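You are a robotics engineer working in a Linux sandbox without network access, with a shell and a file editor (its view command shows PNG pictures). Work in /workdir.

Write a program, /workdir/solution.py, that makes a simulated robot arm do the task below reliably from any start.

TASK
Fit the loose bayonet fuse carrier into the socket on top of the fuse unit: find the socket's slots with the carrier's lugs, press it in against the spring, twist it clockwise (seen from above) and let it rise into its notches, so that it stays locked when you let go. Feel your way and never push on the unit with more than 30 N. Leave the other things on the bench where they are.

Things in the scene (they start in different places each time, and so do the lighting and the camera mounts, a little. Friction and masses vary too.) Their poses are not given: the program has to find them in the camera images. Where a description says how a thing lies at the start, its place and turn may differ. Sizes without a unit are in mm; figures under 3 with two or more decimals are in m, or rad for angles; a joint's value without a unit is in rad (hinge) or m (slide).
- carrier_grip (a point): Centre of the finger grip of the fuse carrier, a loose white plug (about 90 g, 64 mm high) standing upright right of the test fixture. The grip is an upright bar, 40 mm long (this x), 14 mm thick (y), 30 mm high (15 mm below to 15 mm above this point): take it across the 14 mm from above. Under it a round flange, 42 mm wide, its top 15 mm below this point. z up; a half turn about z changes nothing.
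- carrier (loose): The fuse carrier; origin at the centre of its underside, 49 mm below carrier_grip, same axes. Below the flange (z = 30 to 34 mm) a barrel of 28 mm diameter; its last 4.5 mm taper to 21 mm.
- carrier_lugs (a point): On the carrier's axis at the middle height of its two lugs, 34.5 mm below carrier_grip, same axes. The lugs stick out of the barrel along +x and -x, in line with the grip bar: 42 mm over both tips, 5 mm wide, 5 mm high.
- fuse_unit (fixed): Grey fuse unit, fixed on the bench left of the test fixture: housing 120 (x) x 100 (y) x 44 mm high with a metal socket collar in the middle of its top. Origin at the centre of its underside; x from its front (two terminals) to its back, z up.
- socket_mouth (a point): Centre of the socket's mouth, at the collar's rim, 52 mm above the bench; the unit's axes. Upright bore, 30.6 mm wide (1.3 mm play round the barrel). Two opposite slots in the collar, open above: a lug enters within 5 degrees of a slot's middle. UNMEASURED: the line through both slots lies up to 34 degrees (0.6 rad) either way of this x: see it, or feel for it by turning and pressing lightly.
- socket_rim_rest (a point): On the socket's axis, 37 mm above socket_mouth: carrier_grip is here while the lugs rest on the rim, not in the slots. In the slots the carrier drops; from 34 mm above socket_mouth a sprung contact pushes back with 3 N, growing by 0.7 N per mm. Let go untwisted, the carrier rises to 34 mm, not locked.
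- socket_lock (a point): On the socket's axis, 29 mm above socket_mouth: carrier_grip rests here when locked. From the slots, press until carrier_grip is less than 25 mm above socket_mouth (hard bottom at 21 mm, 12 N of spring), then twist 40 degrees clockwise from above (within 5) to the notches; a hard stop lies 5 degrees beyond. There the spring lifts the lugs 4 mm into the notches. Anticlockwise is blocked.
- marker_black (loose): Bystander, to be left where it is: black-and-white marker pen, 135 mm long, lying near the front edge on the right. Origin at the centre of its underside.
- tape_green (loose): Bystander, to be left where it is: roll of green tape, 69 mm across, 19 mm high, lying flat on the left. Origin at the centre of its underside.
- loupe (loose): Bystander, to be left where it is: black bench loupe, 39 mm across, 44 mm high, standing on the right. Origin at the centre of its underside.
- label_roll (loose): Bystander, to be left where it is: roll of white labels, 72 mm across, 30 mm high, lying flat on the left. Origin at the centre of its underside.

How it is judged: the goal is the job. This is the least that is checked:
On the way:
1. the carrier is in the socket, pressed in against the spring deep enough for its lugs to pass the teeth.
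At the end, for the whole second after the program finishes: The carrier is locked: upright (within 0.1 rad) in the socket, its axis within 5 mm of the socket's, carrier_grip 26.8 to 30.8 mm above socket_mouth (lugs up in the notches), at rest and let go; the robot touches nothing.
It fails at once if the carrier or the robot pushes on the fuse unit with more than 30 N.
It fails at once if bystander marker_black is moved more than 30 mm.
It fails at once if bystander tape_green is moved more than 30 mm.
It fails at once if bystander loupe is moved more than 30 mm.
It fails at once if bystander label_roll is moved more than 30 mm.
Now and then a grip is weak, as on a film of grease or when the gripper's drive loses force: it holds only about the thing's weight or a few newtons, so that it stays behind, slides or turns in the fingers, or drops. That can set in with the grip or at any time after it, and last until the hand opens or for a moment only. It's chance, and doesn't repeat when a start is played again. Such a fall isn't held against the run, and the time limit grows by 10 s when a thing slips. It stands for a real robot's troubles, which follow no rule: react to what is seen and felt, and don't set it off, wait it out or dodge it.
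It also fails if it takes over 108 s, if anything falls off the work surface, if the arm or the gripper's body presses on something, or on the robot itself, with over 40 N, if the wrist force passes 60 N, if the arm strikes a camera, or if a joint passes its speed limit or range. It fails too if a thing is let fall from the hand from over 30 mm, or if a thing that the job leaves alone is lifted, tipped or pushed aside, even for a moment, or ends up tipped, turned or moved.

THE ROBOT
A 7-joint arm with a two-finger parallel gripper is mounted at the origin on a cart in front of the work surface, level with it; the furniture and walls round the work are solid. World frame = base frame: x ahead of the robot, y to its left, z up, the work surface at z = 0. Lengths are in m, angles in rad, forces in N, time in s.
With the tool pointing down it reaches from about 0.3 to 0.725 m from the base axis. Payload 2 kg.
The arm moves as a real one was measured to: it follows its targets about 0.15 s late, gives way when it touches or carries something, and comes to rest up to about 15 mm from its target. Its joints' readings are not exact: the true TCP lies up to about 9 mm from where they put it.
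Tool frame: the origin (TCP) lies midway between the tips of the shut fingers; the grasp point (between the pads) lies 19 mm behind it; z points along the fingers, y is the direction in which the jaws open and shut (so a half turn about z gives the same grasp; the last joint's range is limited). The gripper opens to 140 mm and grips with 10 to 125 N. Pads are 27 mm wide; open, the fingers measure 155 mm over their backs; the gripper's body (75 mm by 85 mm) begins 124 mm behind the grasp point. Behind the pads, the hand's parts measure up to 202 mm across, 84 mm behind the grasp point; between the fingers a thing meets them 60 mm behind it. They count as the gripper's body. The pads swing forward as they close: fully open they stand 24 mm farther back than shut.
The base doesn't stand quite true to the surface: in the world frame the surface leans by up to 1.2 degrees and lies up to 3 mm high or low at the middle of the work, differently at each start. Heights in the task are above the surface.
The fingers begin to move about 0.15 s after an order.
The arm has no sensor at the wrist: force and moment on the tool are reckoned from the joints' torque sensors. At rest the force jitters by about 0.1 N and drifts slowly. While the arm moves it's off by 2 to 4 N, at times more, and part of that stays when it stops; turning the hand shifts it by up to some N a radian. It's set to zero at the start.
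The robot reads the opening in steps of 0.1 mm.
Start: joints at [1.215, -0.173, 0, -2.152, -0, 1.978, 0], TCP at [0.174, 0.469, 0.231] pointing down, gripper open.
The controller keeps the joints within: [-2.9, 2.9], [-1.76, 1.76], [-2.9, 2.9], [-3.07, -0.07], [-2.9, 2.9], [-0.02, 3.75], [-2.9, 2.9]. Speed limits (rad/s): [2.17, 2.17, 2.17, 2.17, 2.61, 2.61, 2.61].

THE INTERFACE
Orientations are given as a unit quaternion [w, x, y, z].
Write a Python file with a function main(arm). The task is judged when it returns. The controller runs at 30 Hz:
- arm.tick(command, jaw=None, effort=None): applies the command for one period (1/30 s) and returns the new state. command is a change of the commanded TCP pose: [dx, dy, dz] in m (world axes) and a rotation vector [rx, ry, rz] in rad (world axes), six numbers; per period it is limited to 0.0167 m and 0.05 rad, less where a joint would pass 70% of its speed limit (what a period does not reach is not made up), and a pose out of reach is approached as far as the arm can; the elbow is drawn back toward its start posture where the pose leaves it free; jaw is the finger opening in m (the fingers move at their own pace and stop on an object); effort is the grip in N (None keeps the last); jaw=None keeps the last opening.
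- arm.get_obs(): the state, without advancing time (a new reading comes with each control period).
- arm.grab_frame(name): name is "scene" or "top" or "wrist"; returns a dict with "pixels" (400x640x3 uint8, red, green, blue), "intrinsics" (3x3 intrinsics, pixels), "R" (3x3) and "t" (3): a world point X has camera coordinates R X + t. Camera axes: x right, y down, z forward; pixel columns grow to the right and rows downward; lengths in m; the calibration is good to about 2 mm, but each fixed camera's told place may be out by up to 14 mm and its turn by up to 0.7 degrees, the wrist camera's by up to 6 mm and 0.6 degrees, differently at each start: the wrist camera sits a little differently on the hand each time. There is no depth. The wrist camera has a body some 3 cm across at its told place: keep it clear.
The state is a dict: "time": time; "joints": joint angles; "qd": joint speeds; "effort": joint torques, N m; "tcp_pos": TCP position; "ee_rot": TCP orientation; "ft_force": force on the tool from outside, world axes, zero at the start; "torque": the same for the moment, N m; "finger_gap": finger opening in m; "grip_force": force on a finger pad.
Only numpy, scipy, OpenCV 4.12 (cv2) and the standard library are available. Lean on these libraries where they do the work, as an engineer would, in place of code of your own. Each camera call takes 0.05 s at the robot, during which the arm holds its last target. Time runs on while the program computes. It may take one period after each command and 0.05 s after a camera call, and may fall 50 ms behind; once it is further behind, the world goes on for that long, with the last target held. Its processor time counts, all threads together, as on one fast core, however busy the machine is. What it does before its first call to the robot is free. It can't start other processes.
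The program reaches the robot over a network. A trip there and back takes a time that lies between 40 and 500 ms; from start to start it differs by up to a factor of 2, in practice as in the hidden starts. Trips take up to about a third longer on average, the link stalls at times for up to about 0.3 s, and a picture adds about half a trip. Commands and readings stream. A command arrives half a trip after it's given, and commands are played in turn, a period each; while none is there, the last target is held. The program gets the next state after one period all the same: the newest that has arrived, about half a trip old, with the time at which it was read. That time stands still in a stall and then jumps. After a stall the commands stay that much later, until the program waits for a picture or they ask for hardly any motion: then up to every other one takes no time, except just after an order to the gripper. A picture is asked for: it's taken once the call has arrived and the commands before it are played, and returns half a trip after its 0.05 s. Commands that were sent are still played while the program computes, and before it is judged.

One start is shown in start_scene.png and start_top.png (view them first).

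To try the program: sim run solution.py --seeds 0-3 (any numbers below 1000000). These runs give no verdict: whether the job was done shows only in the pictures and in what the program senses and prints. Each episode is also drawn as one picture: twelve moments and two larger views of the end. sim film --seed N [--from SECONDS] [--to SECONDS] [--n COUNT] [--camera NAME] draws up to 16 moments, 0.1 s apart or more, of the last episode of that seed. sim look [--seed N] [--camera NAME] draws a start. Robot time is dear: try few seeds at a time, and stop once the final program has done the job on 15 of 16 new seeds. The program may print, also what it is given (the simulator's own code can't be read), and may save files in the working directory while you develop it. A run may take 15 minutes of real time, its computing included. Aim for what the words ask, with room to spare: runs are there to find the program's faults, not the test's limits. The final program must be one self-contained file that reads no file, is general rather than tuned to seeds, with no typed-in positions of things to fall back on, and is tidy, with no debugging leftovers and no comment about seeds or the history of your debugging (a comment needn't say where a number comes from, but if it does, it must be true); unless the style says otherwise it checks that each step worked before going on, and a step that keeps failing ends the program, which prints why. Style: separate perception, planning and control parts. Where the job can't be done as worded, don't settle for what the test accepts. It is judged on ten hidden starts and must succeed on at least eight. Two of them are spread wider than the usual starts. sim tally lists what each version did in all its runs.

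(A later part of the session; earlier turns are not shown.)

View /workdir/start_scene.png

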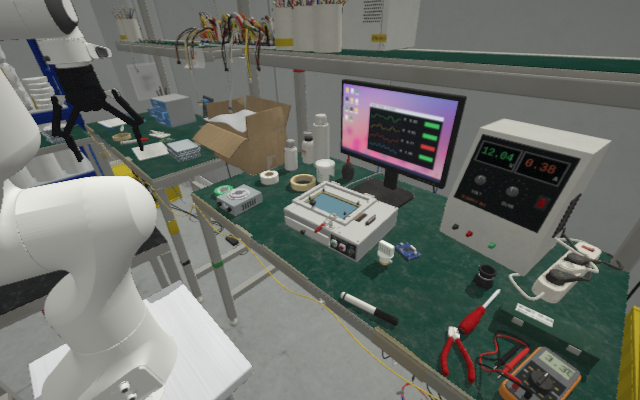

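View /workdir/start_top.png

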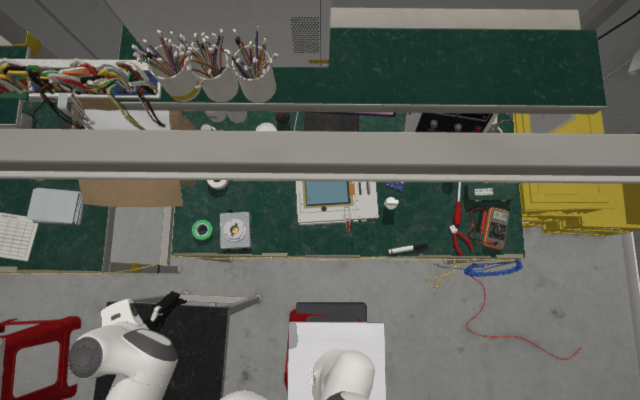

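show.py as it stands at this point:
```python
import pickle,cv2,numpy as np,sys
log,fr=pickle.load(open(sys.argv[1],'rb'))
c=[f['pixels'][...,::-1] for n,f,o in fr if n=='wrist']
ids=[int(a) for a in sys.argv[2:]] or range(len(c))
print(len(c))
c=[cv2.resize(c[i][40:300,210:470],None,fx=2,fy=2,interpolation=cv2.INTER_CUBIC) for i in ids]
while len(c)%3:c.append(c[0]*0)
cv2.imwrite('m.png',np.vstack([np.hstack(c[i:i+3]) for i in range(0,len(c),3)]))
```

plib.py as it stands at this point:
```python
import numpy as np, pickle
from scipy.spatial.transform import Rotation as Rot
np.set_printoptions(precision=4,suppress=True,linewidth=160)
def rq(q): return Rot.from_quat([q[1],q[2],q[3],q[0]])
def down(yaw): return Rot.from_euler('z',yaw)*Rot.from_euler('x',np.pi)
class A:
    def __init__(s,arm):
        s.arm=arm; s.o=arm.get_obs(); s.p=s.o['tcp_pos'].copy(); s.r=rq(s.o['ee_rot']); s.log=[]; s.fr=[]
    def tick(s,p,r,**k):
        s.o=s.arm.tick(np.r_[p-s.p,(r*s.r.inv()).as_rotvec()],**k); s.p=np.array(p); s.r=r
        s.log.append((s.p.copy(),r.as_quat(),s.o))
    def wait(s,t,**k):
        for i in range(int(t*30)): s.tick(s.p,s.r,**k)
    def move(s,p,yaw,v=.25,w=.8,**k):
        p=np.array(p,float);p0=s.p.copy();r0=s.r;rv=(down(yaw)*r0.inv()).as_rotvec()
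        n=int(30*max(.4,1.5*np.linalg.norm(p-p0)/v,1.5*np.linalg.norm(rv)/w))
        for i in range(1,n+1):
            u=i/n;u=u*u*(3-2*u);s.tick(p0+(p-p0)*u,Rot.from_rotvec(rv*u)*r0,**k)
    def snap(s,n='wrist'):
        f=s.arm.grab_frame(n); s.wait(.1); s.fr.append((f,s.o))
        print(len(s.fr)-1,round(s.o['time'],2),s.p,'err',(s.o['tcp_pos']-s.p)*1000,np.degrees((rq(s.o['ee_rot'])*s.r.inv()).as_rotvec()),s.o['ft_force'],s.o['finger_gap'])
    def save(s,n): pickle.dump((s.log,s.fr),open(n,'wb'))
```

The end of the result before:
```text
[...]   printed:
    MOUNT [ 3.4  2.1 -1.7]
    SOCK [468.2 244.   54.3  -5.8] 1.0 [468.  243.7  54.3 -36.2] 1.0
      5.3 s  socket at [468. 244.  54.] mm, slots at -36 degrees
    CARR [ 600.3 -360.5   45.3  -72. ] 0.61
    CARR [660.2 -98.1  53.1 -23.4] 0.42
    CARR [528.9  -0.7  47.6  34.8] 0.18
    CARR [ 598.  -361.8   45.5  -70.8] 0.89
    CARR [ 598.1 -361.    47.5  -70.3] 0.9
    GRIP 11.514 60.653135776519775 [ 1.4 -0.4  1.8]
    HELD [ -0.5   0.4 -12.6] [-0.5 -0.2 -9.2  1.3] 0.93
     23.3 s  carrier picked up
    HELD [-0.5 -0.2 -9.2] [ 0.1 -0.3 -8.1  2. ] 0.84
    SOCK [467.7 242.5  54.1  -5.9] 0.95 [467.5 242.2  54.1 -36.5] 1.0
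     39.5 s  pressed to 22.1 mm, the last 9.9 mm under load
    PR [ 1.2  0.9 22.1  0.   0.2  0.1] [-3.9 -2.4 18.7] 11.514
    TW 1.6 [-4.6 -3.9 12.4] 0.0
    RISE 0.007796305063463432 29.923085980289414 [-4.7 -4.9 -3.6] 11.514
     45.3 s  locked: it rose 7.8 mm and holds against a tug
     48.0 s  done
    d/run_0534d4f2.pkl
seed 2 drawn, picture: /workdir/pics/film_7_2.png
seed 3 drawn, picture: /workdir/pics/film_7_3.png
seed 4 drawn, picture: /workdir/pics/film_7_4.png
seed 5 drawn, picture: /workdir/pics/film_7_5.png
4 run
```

View /workdir/pics/film_7_2.png

```bash
cd /workdir; python3 show.py d/run_059a29b5.pkl 3 4 5 6 7 8; cp m.png m1.png; python3 show.py d/run_0564b4b6.pkl 3 4 5 6; cp m.png m2.png;  python3 show.py d/run_0534d4f2.pkl 3 4 5 6 7; sim film --seed 2 --from 13 --to 31 --n 16 --camera wrist
```

View /workdir/m1.png

View /workdir/m.png

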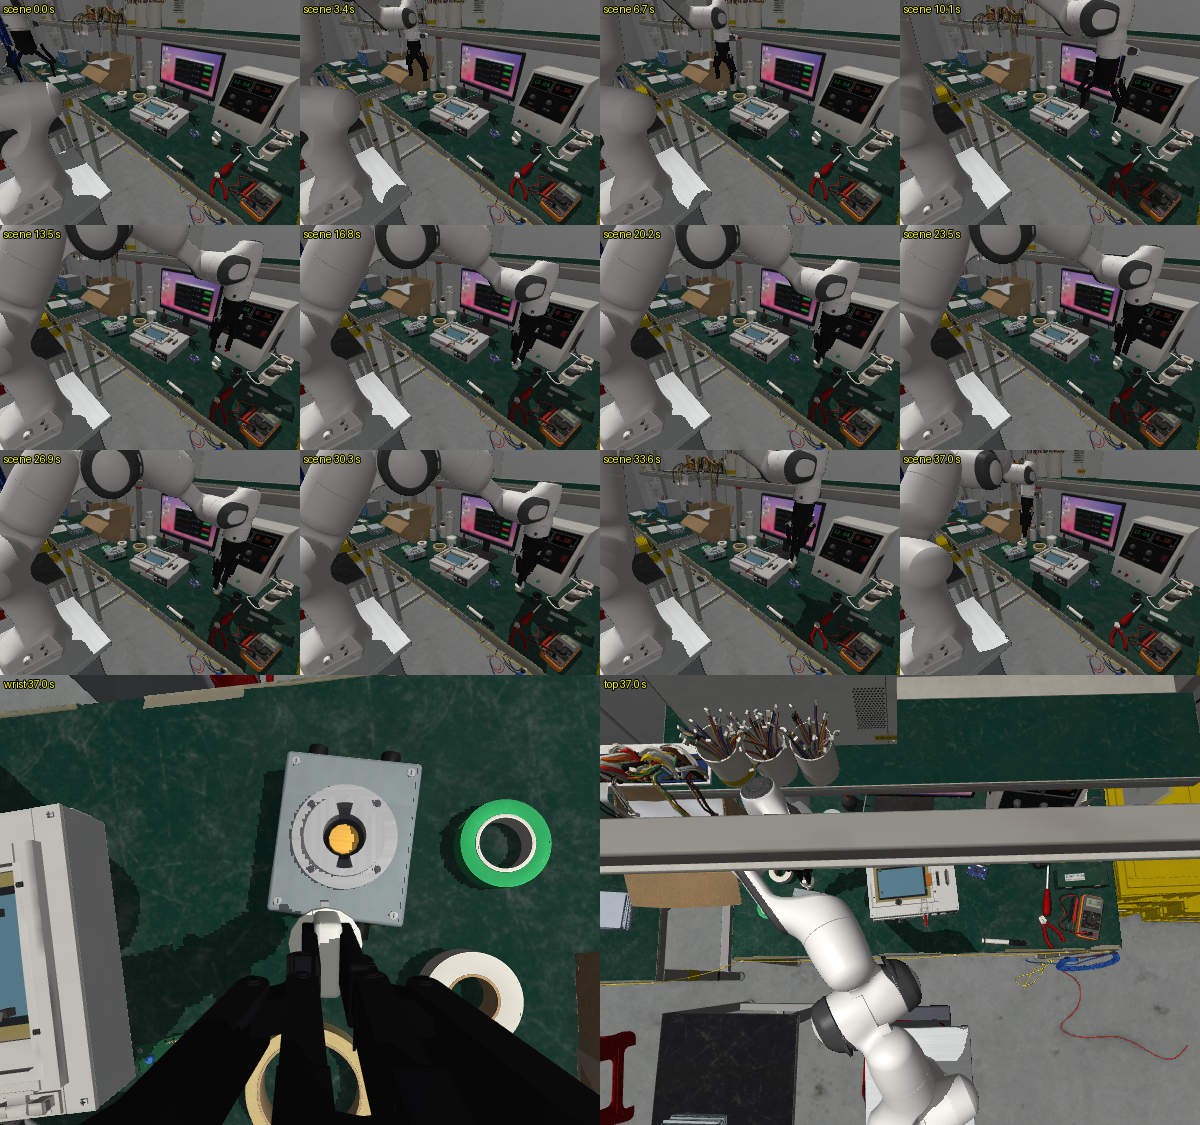

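```text
9
7
8
picture: /workdir/pics/part_0_2.png
```

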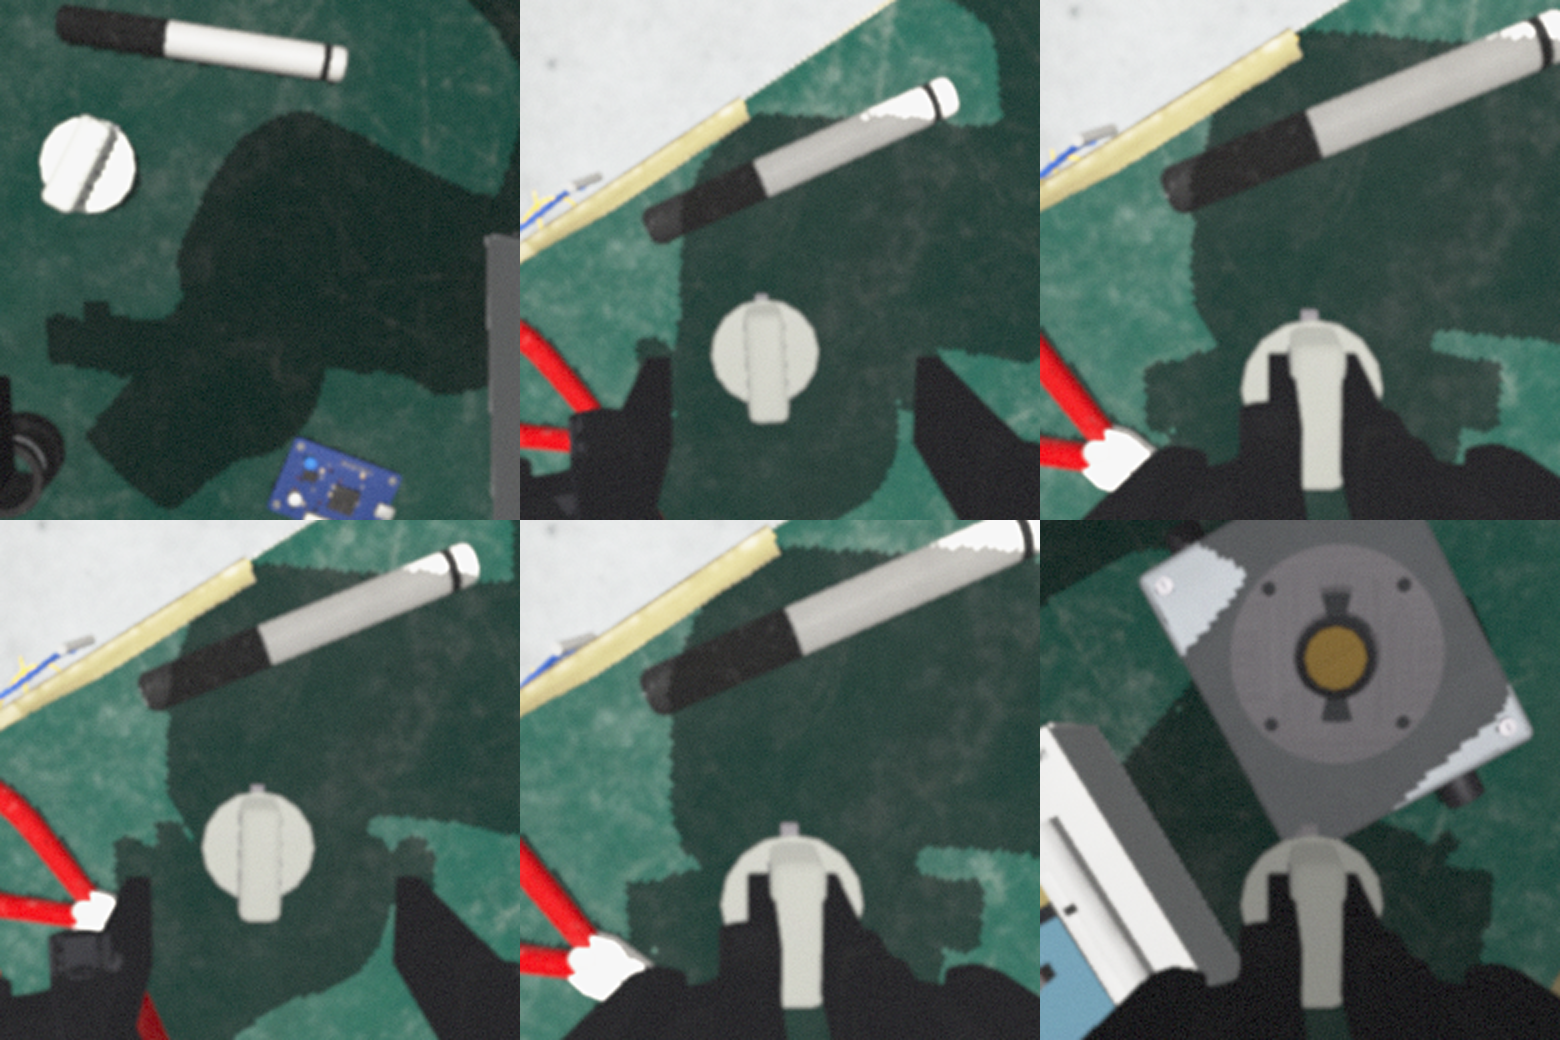

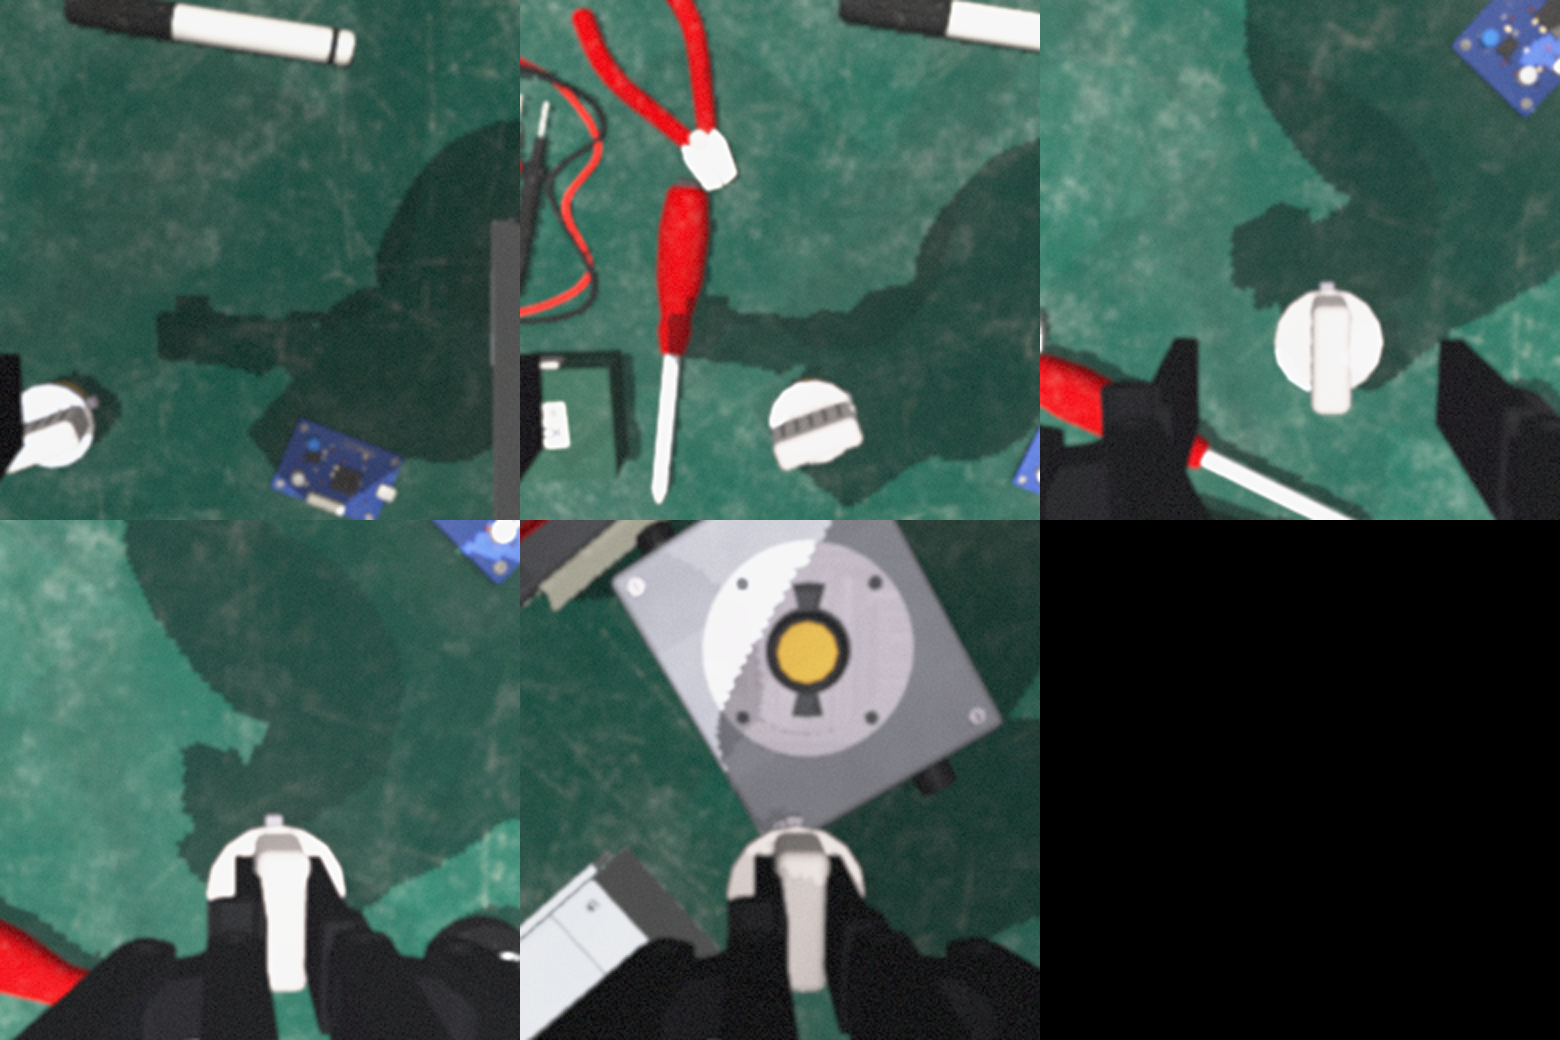

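View /workdir/pics/part_0_2.png

```bash
cd /workdir; cat > lg.py <<'E'
import pickle,numpy as np,sys
from plib import rq
np.set_printoptions(precision=1,suppress=True,linewidth=200)
log,fr=pickle.load(open(sys.argv[1],'rb'))
p=log[0][2]['tcp_pos'].copy()
for i,(c,k,o) in enumerate(log):
    p=p+c[:3]
    if float(sys.argv[2])<o['time']<float(sys.argv[3]) and (i%int(sys.argv[4])==0 or k):
        x=rq(o['ee_rot']).apply([1,0,0])
        print('%.2f'%o['time'],'cmd',p*1e3,'pos',o['tcp_pos']*1e3,'yaw %.1f'%np.degrees(np.arctan2(x[1],x[0])),o['ft_force'],'%.2f'%o['torque'][2],'%.1f %.1f'%(o['finger_gap']*1e3,o['grip_force']),k or '')
E
python3 lg.py d/run_0564b4b6.pkl 29 51 7
```

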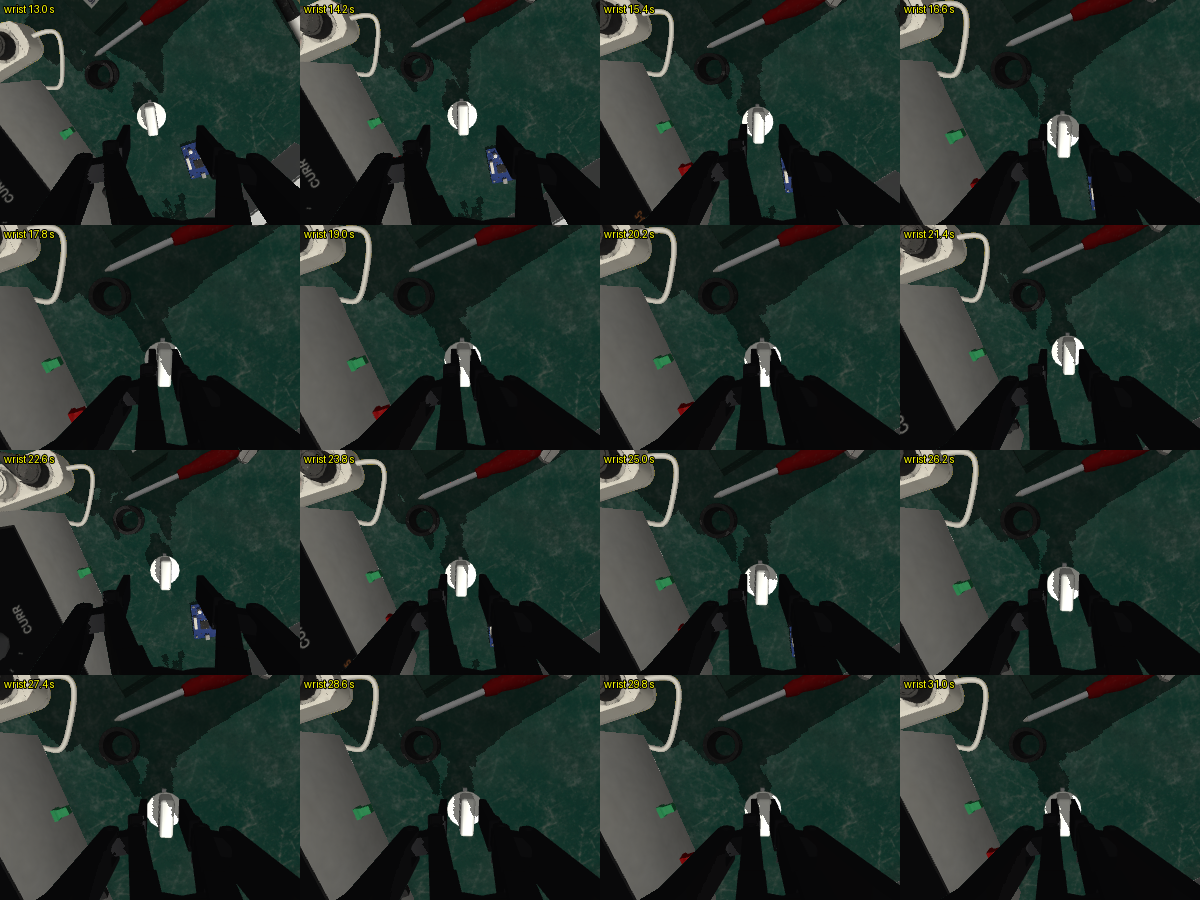

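```text
29.07 cmd [565.4 247.9 115.4] pos [592.4 248.8 108.8] yaw -3.3 [ 3.2  5.3 -1.8] -0.18 11.7 60.4 
29.30 cmd [565.4 247.9 115.4] pos [573.3 247.9 110.7] yaw -3.1 [ 2.   3.1 -2.3] -0.11 11.7 60.5 
29.53 cmd [563.8 249.  113.4] pos [571.  246.2 110.7] yaw -3.3 [ 1.8  3.8 -2.3] -0.17 11.7 60.5 
29.77 cmd [560.1 251.6 108.7] pos [569.4 246.7 109.6] yaw -3.4 [ 1.6  3.1 -2. ] -0.14 11.7 60.5 
30.00 cmd [557.9 253.8 104. ] pos [563.1 248.3 105.2] yaw -3.7 [ 2.5  2.7 -1.3] -0.09 11.7 60.5 
30.23 cmd [557.9 255.5  99.4] pos [557.8 249.4 101.5] yaw -4.1 [ 2.6  3.6 -0.9] -0.16 11.7 60.5 
30.47 cmd [559.6 256.9  96.5] pos [555.3 250.2  98.2] yaw -4.3 [ 2.6  4.2 -1.7] -0.20 11.7 60.5 
30.70 cmd [561.7 257.9  96. ] pos [555.9 251.2  95.2] yaw -4.4 [ 1.5  4.8 -1.3] -0.27 11.7 60.5 
30.93 cmd [563.2 258.4  95.6] pos [558.  252.3  95.3] yaw -4.5 [ 0.8  4.5 -2. ] -0.26 11.7 60.5 
31.16 cmd [564.1 258.7  95.1] pos [559.1 252.8  95.4] yaw -4.5 [ 0.4  3.7 -2.4] -0.24 11.7 60.5 
31.38 cmd [564.6 258.9  94.6] pos [559.7 252.9  95.4] yaw -4.5 [-0.1  3.8 -2.4] -0.24 11.7 60.5 
31.63 cmd [565.  259.1  94.2] pos [559.8 252.8  95.4] yaw -4.5 [ 0.1  3.6 -2.3] -0.24 11.7 60.5 
31.85 cmd [565.4 259.3  93.7] pos [559.9 252.8  95.1] yaw -4.5 [ 0.1  3.6 -2.2] -0.23 11.7 60.5 
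32.10 cmd [565.8 259.4  89.6] pos [559.9 252.8  94.4] yaw -4.5 [-0.2  3.3 -1.7] -0.21 11.7 60.5 
32.33 cmd [566.1 259.6  85. ] pos [560.2 253.   91.3] yaw -4.5 [ 0.   4.1 -1.8] -0.27 11.7 60.5 
32.57 cmd [566.2 259.6  80.3] pos [561.8 253.6  86.3] yaw -4.6 [0.8 3.8 0.2] -0.22 11.7 60.6 
32.80 cmd [566.  259.6  77.5] pos [562.  253.8  81.8] yaw -4.6 [ 0.7  4.  -0.5] -0.24 11.7 60.5 
33.03 cmd [566.  259.6  74. ] pos [562.  253.8  78.6] yaw -4.6 [ 0.6  3.7 -0.3] -0.22 11.7 60.5 
33.26 cmd [566.  259.6  70.5] pos [562.  253.8  77.7] yaw -4.6 [-0.1  3.2  2.8] -0.21 11.7 60.7 
33.50 cmd [566.  259.6  67. ] pos [561.9 253.8  76.2] yaw -4.6 [0.1 3.3 3.9] -0.22 11.7 60.8 
33.73 cmd [566.  259.6  63.5] pos [561.9 253.8  74.1] yaw -4.6 [0.3 2.3 5.4] -0.15 11.7 61.0 
33.84 cmd [566.  259.6  60.5] pos [561.8 253.8  73.2] yaw -4.7 [0.6 2.7 6.4] -0.16 11.7 61.1 
34.19 cmd [566.  259.6  59.1] pos [561.8 253.8  71.2] yaw -4.7 [0.6 2.7 7.2] -0.15 11.7 61.2 
34.42 cmd [566.  259.6  56. ] pos [561.8 253.8  70.3] yaw -4.7 [0.5 2.9 8.4] -0.18 11.7 61.3 
34.66 cmd [566.  259.6  53.2] pos [561.9 253.8  68.8] yaw -4.7 [0.4 2.6 9.3] -0.15 11.7 61.4 
34.90 cmd [566.  259.6  50.8] pos [561.9 253.7  67. ] yaw -4.7 [ 0.2  2.4 10.3] -0.14 11.7 61.6 
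35.12 cmd [566.  259.6  48.6] pos [561.8 253.7  65.6] yaw -4.7 [ 0.1  2.4 12.8] -0.15 11.7 61.9 
35.37 cmd [566.  259.6  47.1] pos [561.8 253.7  65.5] yaw -4.7 [-0.3  2.1 14. ] -0.13 11.7 62.0 
35.60 cmd [566.  259.6  46.9] pos [561.8 253.7  65.4] yaw -4.7 [-0.4  2.  15.6] -0.14 11.7 62.2 
35.83 cmd [566.  259.6  48.1] pos [561.8 253.7  65.3] yaw -4.7 [-0.6  2.2 16.3] -0.15 11.7 62.2 
36.07 cmd [566.  259.6  50.2] pos [561.8 253.7  65.3] yaw -4.8 [-0.6  2.3 16.2] -0.14 11.7 62.2 
36.30 cmd [566.  259.6  52.2] pos [562.  253.8  65.4] yaw -5.1 [-0.4  2.3 15.3] -0.14 11.7 62.2 
36.52 cmd [566.  259.6  53.9] pos [562.1 253.9  65.4] yaw -6.9 [-0.9  1.9 15.4] -0.09 11.7 62.2 
36.77 cmd [565.9 259.6  55.7] pos [562.3 253.8  65.5] yaw -10.3 [-1.   1.6 14.9] -0.07 11.7 62.1 
37.00 cmd [565.9 259.6  57.1] pos [562.5 253.6  65.7] yaw -14.5 [-1.5  1.1 13.6] -0.05 11.7 62.0 
37.23 cmd [565.9 259.5  57.7] pos [562.5 253.4  65.8] yaw -19.0 [-0.2  1.8 10.7] -0.11 11.7 61.9 
37.27 cmd [565.8 259.5  57.7] pos [562.5 253.3  65.8] yaw -19.9 [-0.7  2.1 11.4] -0.14 11.7 61.9 
37.70 cmd [565.8 259.6  57.7] pos [562.5 253.1  65.9] yaw -26.2 [-0.1  2.7 10.9] -0.18 11.7 61.8 
37.93 cmd [565.8 259.6  57.7] pos [562.5 252.9  65.9] yaw -30.2 [-0.   1.4 10.3] -0.11 11.7 61.8 
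38.17 cmd [565.8 259.6  57.7] pos [562.4 252.7  65.9] yaw -34.5 [-0.   1.1 11.4] -0.11 11.7 61.8 
38.39 cmd [565.7 259.6  57.7] pos [562.4 252.6  65.9] yaw -38.1 [ 0.5  0.6 12. ] -0.09 11.7 61.8 
38.63 cmd [565.7 259.6  57.9] pos [562.4 252.5  65.9] yaw -40.9 [ 1.1  1.4 12.4] -0.16 11.7 61.8 
38.87 cmd [565.7 259.6  58. ] pos [562.3 252.5  65.9] yaw -42.4 [ 0.2  2.1 11.1] -0.20 11.7 61.8 
39.09 cmd [565.7 259.6  59.4] pos [562.3 252.4  65.9] yaw -42.8 [ 0.6  2.2 10.8] -0.21 11.7 61.8 
39.33 cmd [565.7 259.6  62.7] pos [562.4 252.4  65.9] yaw -42.9 [ 0.3  2.3 10.9] -0.21 11.7 61.8 
39.57 cmd [565.7 259.6  65.9] pos [562.4 252.4  66. ] yaw -43.0 [0.6 2.1 8.7] -0.23 11.7 61.6 
39.80 cmd [565.7 259.6  69.2] pos [562.5 252.5  67.1] yaw -43.1 [-0.2  1.8  7.2] -0.22 11.7 61.4 
40.02 cmd [565.7 259.6  72.5] pos [562.7 252.6  68.8] yaw -43.1 [-0.7  1.5  5.9] -0.20 11.7 61.3 
40.19 cmd [565.7 259.6  75.7] pos [562.8 252.6  69.9] yaw -43.2 [-0.6  1.2  4.9] -0.19 11.7 61.2 
40.50 cmd [565.7 259.6  78. ] pos [562.8 252.6  70.7] yaw -43.2 [-0.   1.4  1.3] -0.17 11.7 60.9 
40.73 cmd [565.7 259.6  80.5] pos [562.8 252.7  70.8] yaw -43.2 [-0.1  1.3 -0.4] -0.16 11.7 60.7 
40.97 cmd [565.7 259.6  82.6] pos [562.9 252.8  71. ] yaw -43.2 [-0.1  1.2 -2.6] -0.15 11.7 60.5 
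41.19 cmd [565.7 259.6  84.1] pos [562.9 252.8  71.1] yaw -43.3 [-0.3  1.  -4.5] -0.13 11.7 60.3 
41.43 cmd [565.7 259.6  84.8] pos [562.9 252.9  71.2] yaw -43.3 [-0.3  0.9 -5.8] -0.11 11.7 60.1 
41.67 cmd [565.7 259.6  84.7] pos [562.9 252.9  71.2] yaw -43.3 [-0.2  0.6 -6.9] -0.11 11.7 60.0 
41.89 cmd [565.7 259.6  80.7] pos [562.9 252.9  71.2] yaw -43.3 [-0.1  0.5 -7.3] -0.09 11.7 60.0 
42.12 cmd [565.7 259.6  74.5] pos [562.9 252.9  71.2] yaw -43.3 [ 0.1  0.5 -6.8] -0.10 11.7 60.0 
42.37 cmd [565.7 259.6  71.2] pos [562.7 252.8  71. ] yaw -43.3 [ 1.3  0.9 -3.8] -0.15 11.7 60.3 
42.40 cmd [565.7 259.6  71.2] pos [562.7 252.7  71. ] yaw -43.3 [ 1.6  1.  -3.5] -0.18 11.7 60.3 {'jaw': 0.025}
42.60 cmd [565.7 259.6  71.2] pos [562.5 252.6  70.8] yaw -43.3 [ 2.8  1.4 -1.2] -0.21 11.7 60.5 
42.83 cmd [565.7 259.6  71.2] pos [562.3 253.   70.7] yaw -43.3 [3.  3.4 4.1] -0.32 21.5 2.2 
43.05 cmd [565.7 259.6  68.2] pos [563.  255.   72.2] yaw -43.3 [1.4 1.9 3.7] -0.21 25.0 2.1 
43.30 cmd [565.7 259.6  64.7] pos [562.9 255.   72.2] yaw -43.4 [1.5 1.6 4.2] -0.21 25.0 2.3 
43.53 cmd [565.7 259.6  61.2] pos [562.7 254.8  72. ] yaw -43.4 [2.6 2.2 5.3] -0.25 25.0 2.8 
43.76 cmd [565.7 259.6  57.7] pos [562.7 254.7  71. ] yaw -43.4 [2.7 2.4 6.6] -0.26 25.0 3.3 
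44.00 cmd [565.7 259.6  54.5] pos [562.7 254.6  69.3] yaw -43.4 [3.6 2.4 7.7] -0.29 25.0 3.8 
44.23 cmd [565.7 259.6  51.5] pos [562.7 254.4  67.8] yaw -43.4 [3.4 2.6 8.6] -0.30 25.0 4.3 
44.47 cmd [565.7 259.6  48.9] pos [562.9 254.2  66. ] yaw -43.5 [ 2.9  3.  10.3] -0.32 25.0 4.9 
44.70 cmd [565.7 259.6  46.9] pos [563.  254.1  64.6] yaw -43.5 [ 2.6  2.5 13.3] -0.30 25.0 5.9 
44.93 cmd [565.7 259.6  45.9] pos [562.9 254.2  64.5] yaw -43.5 [ 2.2  2.4 14.9] -0.30 25.0 6.9 
45.17 cmd [565.7 259.6  45.9] pos [562.8 254.3  64.4] yaw -43.5 [ 2.2  2.3 16.1] -0.28 25.0 7.6 
45.20 cmd [565.7 259.6  45.9] pos [562.8 254.3  64.4] yaw -43.5 [ 1.9  2.3 16.4] -0.28 25.0 7.7 {'jaw': 0.0, 'effort': 60}
45.40 cmd [565.7 259.6  45.9] pos [562.8 254.3  64.4] yaw -43.5 [ 2.1  2.1 16.5] -0.27 25.0 7.7 
45.63 cmd [565.7 259.6  45.9] pos [561.7 253.   64.7] yaw -43.5 [ 0.3  1.2 18.8] -0.21 11.7 67.3 
45.87 cmd [565.7 259.6  46.4] pos [561.7 253.   64.7] yaw -43.5 [ 0.4  1.  18.6] -0.21 11.7 67.3 
46.10 cmd [565.7 259.6  49.6] pos [561.7 253.   64.7] yaw -43.5 [ 0.3  1.1 18.5] -0.21 11.7 67.3 
46.33 cmd [565.7 259.6  52.8] pos [561.7 253.   64.7] yaw -43.6 [ 0.3  1.1 18.6] -0.20 11.7 67.3 
46.57 cmd [565.7 259.6  55.7] pos [561.7 253.   64.8] yaw -43.8 [ 0.4  1.1 15.4] -0.17 11.7 67.1 
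46.80 cmd [565.7 259.6  57.3] pos [561.8 253.   64.9] yaw -44.1 [ 0.7  1.4 13.4] -0.20 11.7 66.7 
47.02 cmd [565.7 259.6  58.8] pos [561.8 253.1  65. ] yaw -44.1 [ 0.5  1.5 12.4] -0.21 11.7 66.5 
47.27 cmd [565.7 259.6  62. ] pos [561.9 253.1  65.1] yaw -44.2 [ 0.8  1.2 10.7] -0.20 11.7 66.2 
47.49 cmd [565.7 259.6  65.3] pos [562.1 253.1  65.5] yaw -44.2 [-0.9  0.2  9.2] -0.13 11.7 65.7 
47.73 cmd [565.7 259.6  68.6] pos [562.2 253.2  66.5] yaw -44.2 [-2.2  0.   8. ] -0.10 11.7 65.6 
47.97 cmd [565.7 259.6  71.8] pos [562.2 253.2  68.5] yaw -44.2 [-1.3  0.2  6.2] -0.14 11.7 65.4 
48.19 cmd [565.7 259.6  75.1] pos [562.2 253.2  70.4] yaw -44.3 [-1.6  0.1  4. ] -0.12 11.7 65.2 
48.43 cmd [565.7 259.6  78.4] pos [562.2 253.2  72.3] yaw -44.3 [-0.7  0.5  3. ] -0.16 11.7 65.0 
48.65 cmd [565.7 259.6  81.2] pos [562.2 253.2  72.8] yaw -44.3 [0.1 0.7 0.3] -0.17 11.7 64.9 
48.89 cmd [565.7 259.6  83.4] pos [562.3 253.3  72.9] yaw -44.3 [ 0.2  1.  -2.3] -0.18 11.7 64.8 
49.13 cmd [565.7 259.6  85. ] pos [562.3 253.3  73. ] yaw -44.3 [ 0.4  1.1 -4. ] -0.19 11.7 64.6 
49.37 cmd [565.7 259.6  85.8] pos [562.3 253.3  73. ] yaw -44.3 [ 0.5  1.2 -5.6] -0.20 11.7 64.5 
49.60 cmd [565.7 259.6  85.8] pos [562.3 253.3  73.1] yaw -44.3 [ 0.7  1.3 -6.1] -0.20 11.7 64.5 
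49.83 cmd [565.7 259.6  82.8] pos [562.3 253.3  73.1] yaw -44.3 [ 0.6  1.2 -6.3] -0.20 11.7 64.5 
50.07 cmd [565.7 259.6  76.9] pos [562.3 253.3  73.1] yaw -44.3 [ 0.6  1.3 -6.3] -0.21 11.7 64.4 
50.29 cmd [565.7 259.6  73.1] pos [562.1 253.3  72.9] yaw -44.3 [ 1.8  1.2 -3.3] -0.23 11.7 64.7 
50.37 cmd [565.7 259.6  73.1] pos [562.1 253.2  72.9] yaw -44.3 [ 2.1  1.5 -2.7] -0.25 11.7 64.8 {'jaw': 0.05}
50.53 cmd [565.7 259.6  73.1] pos [562.  253.2  72.8] yaw -44.3 [ 2.5  1.7 -1.8] -0.27 11.7 64.8 
50.76 cmd [565.7 259.6  73.1] pos [561.7 255.5  73.3] yaw -44.2 [ 2.2  3.2 -1.3] -0.27 44.5 0.0 
50.99 cmd [565.7 259.6  78. ] pos [561.2 256.6  73.3] yaw -44.2 [ 3.5  3.1 -1. ] -0.27 50.0 0.0
```

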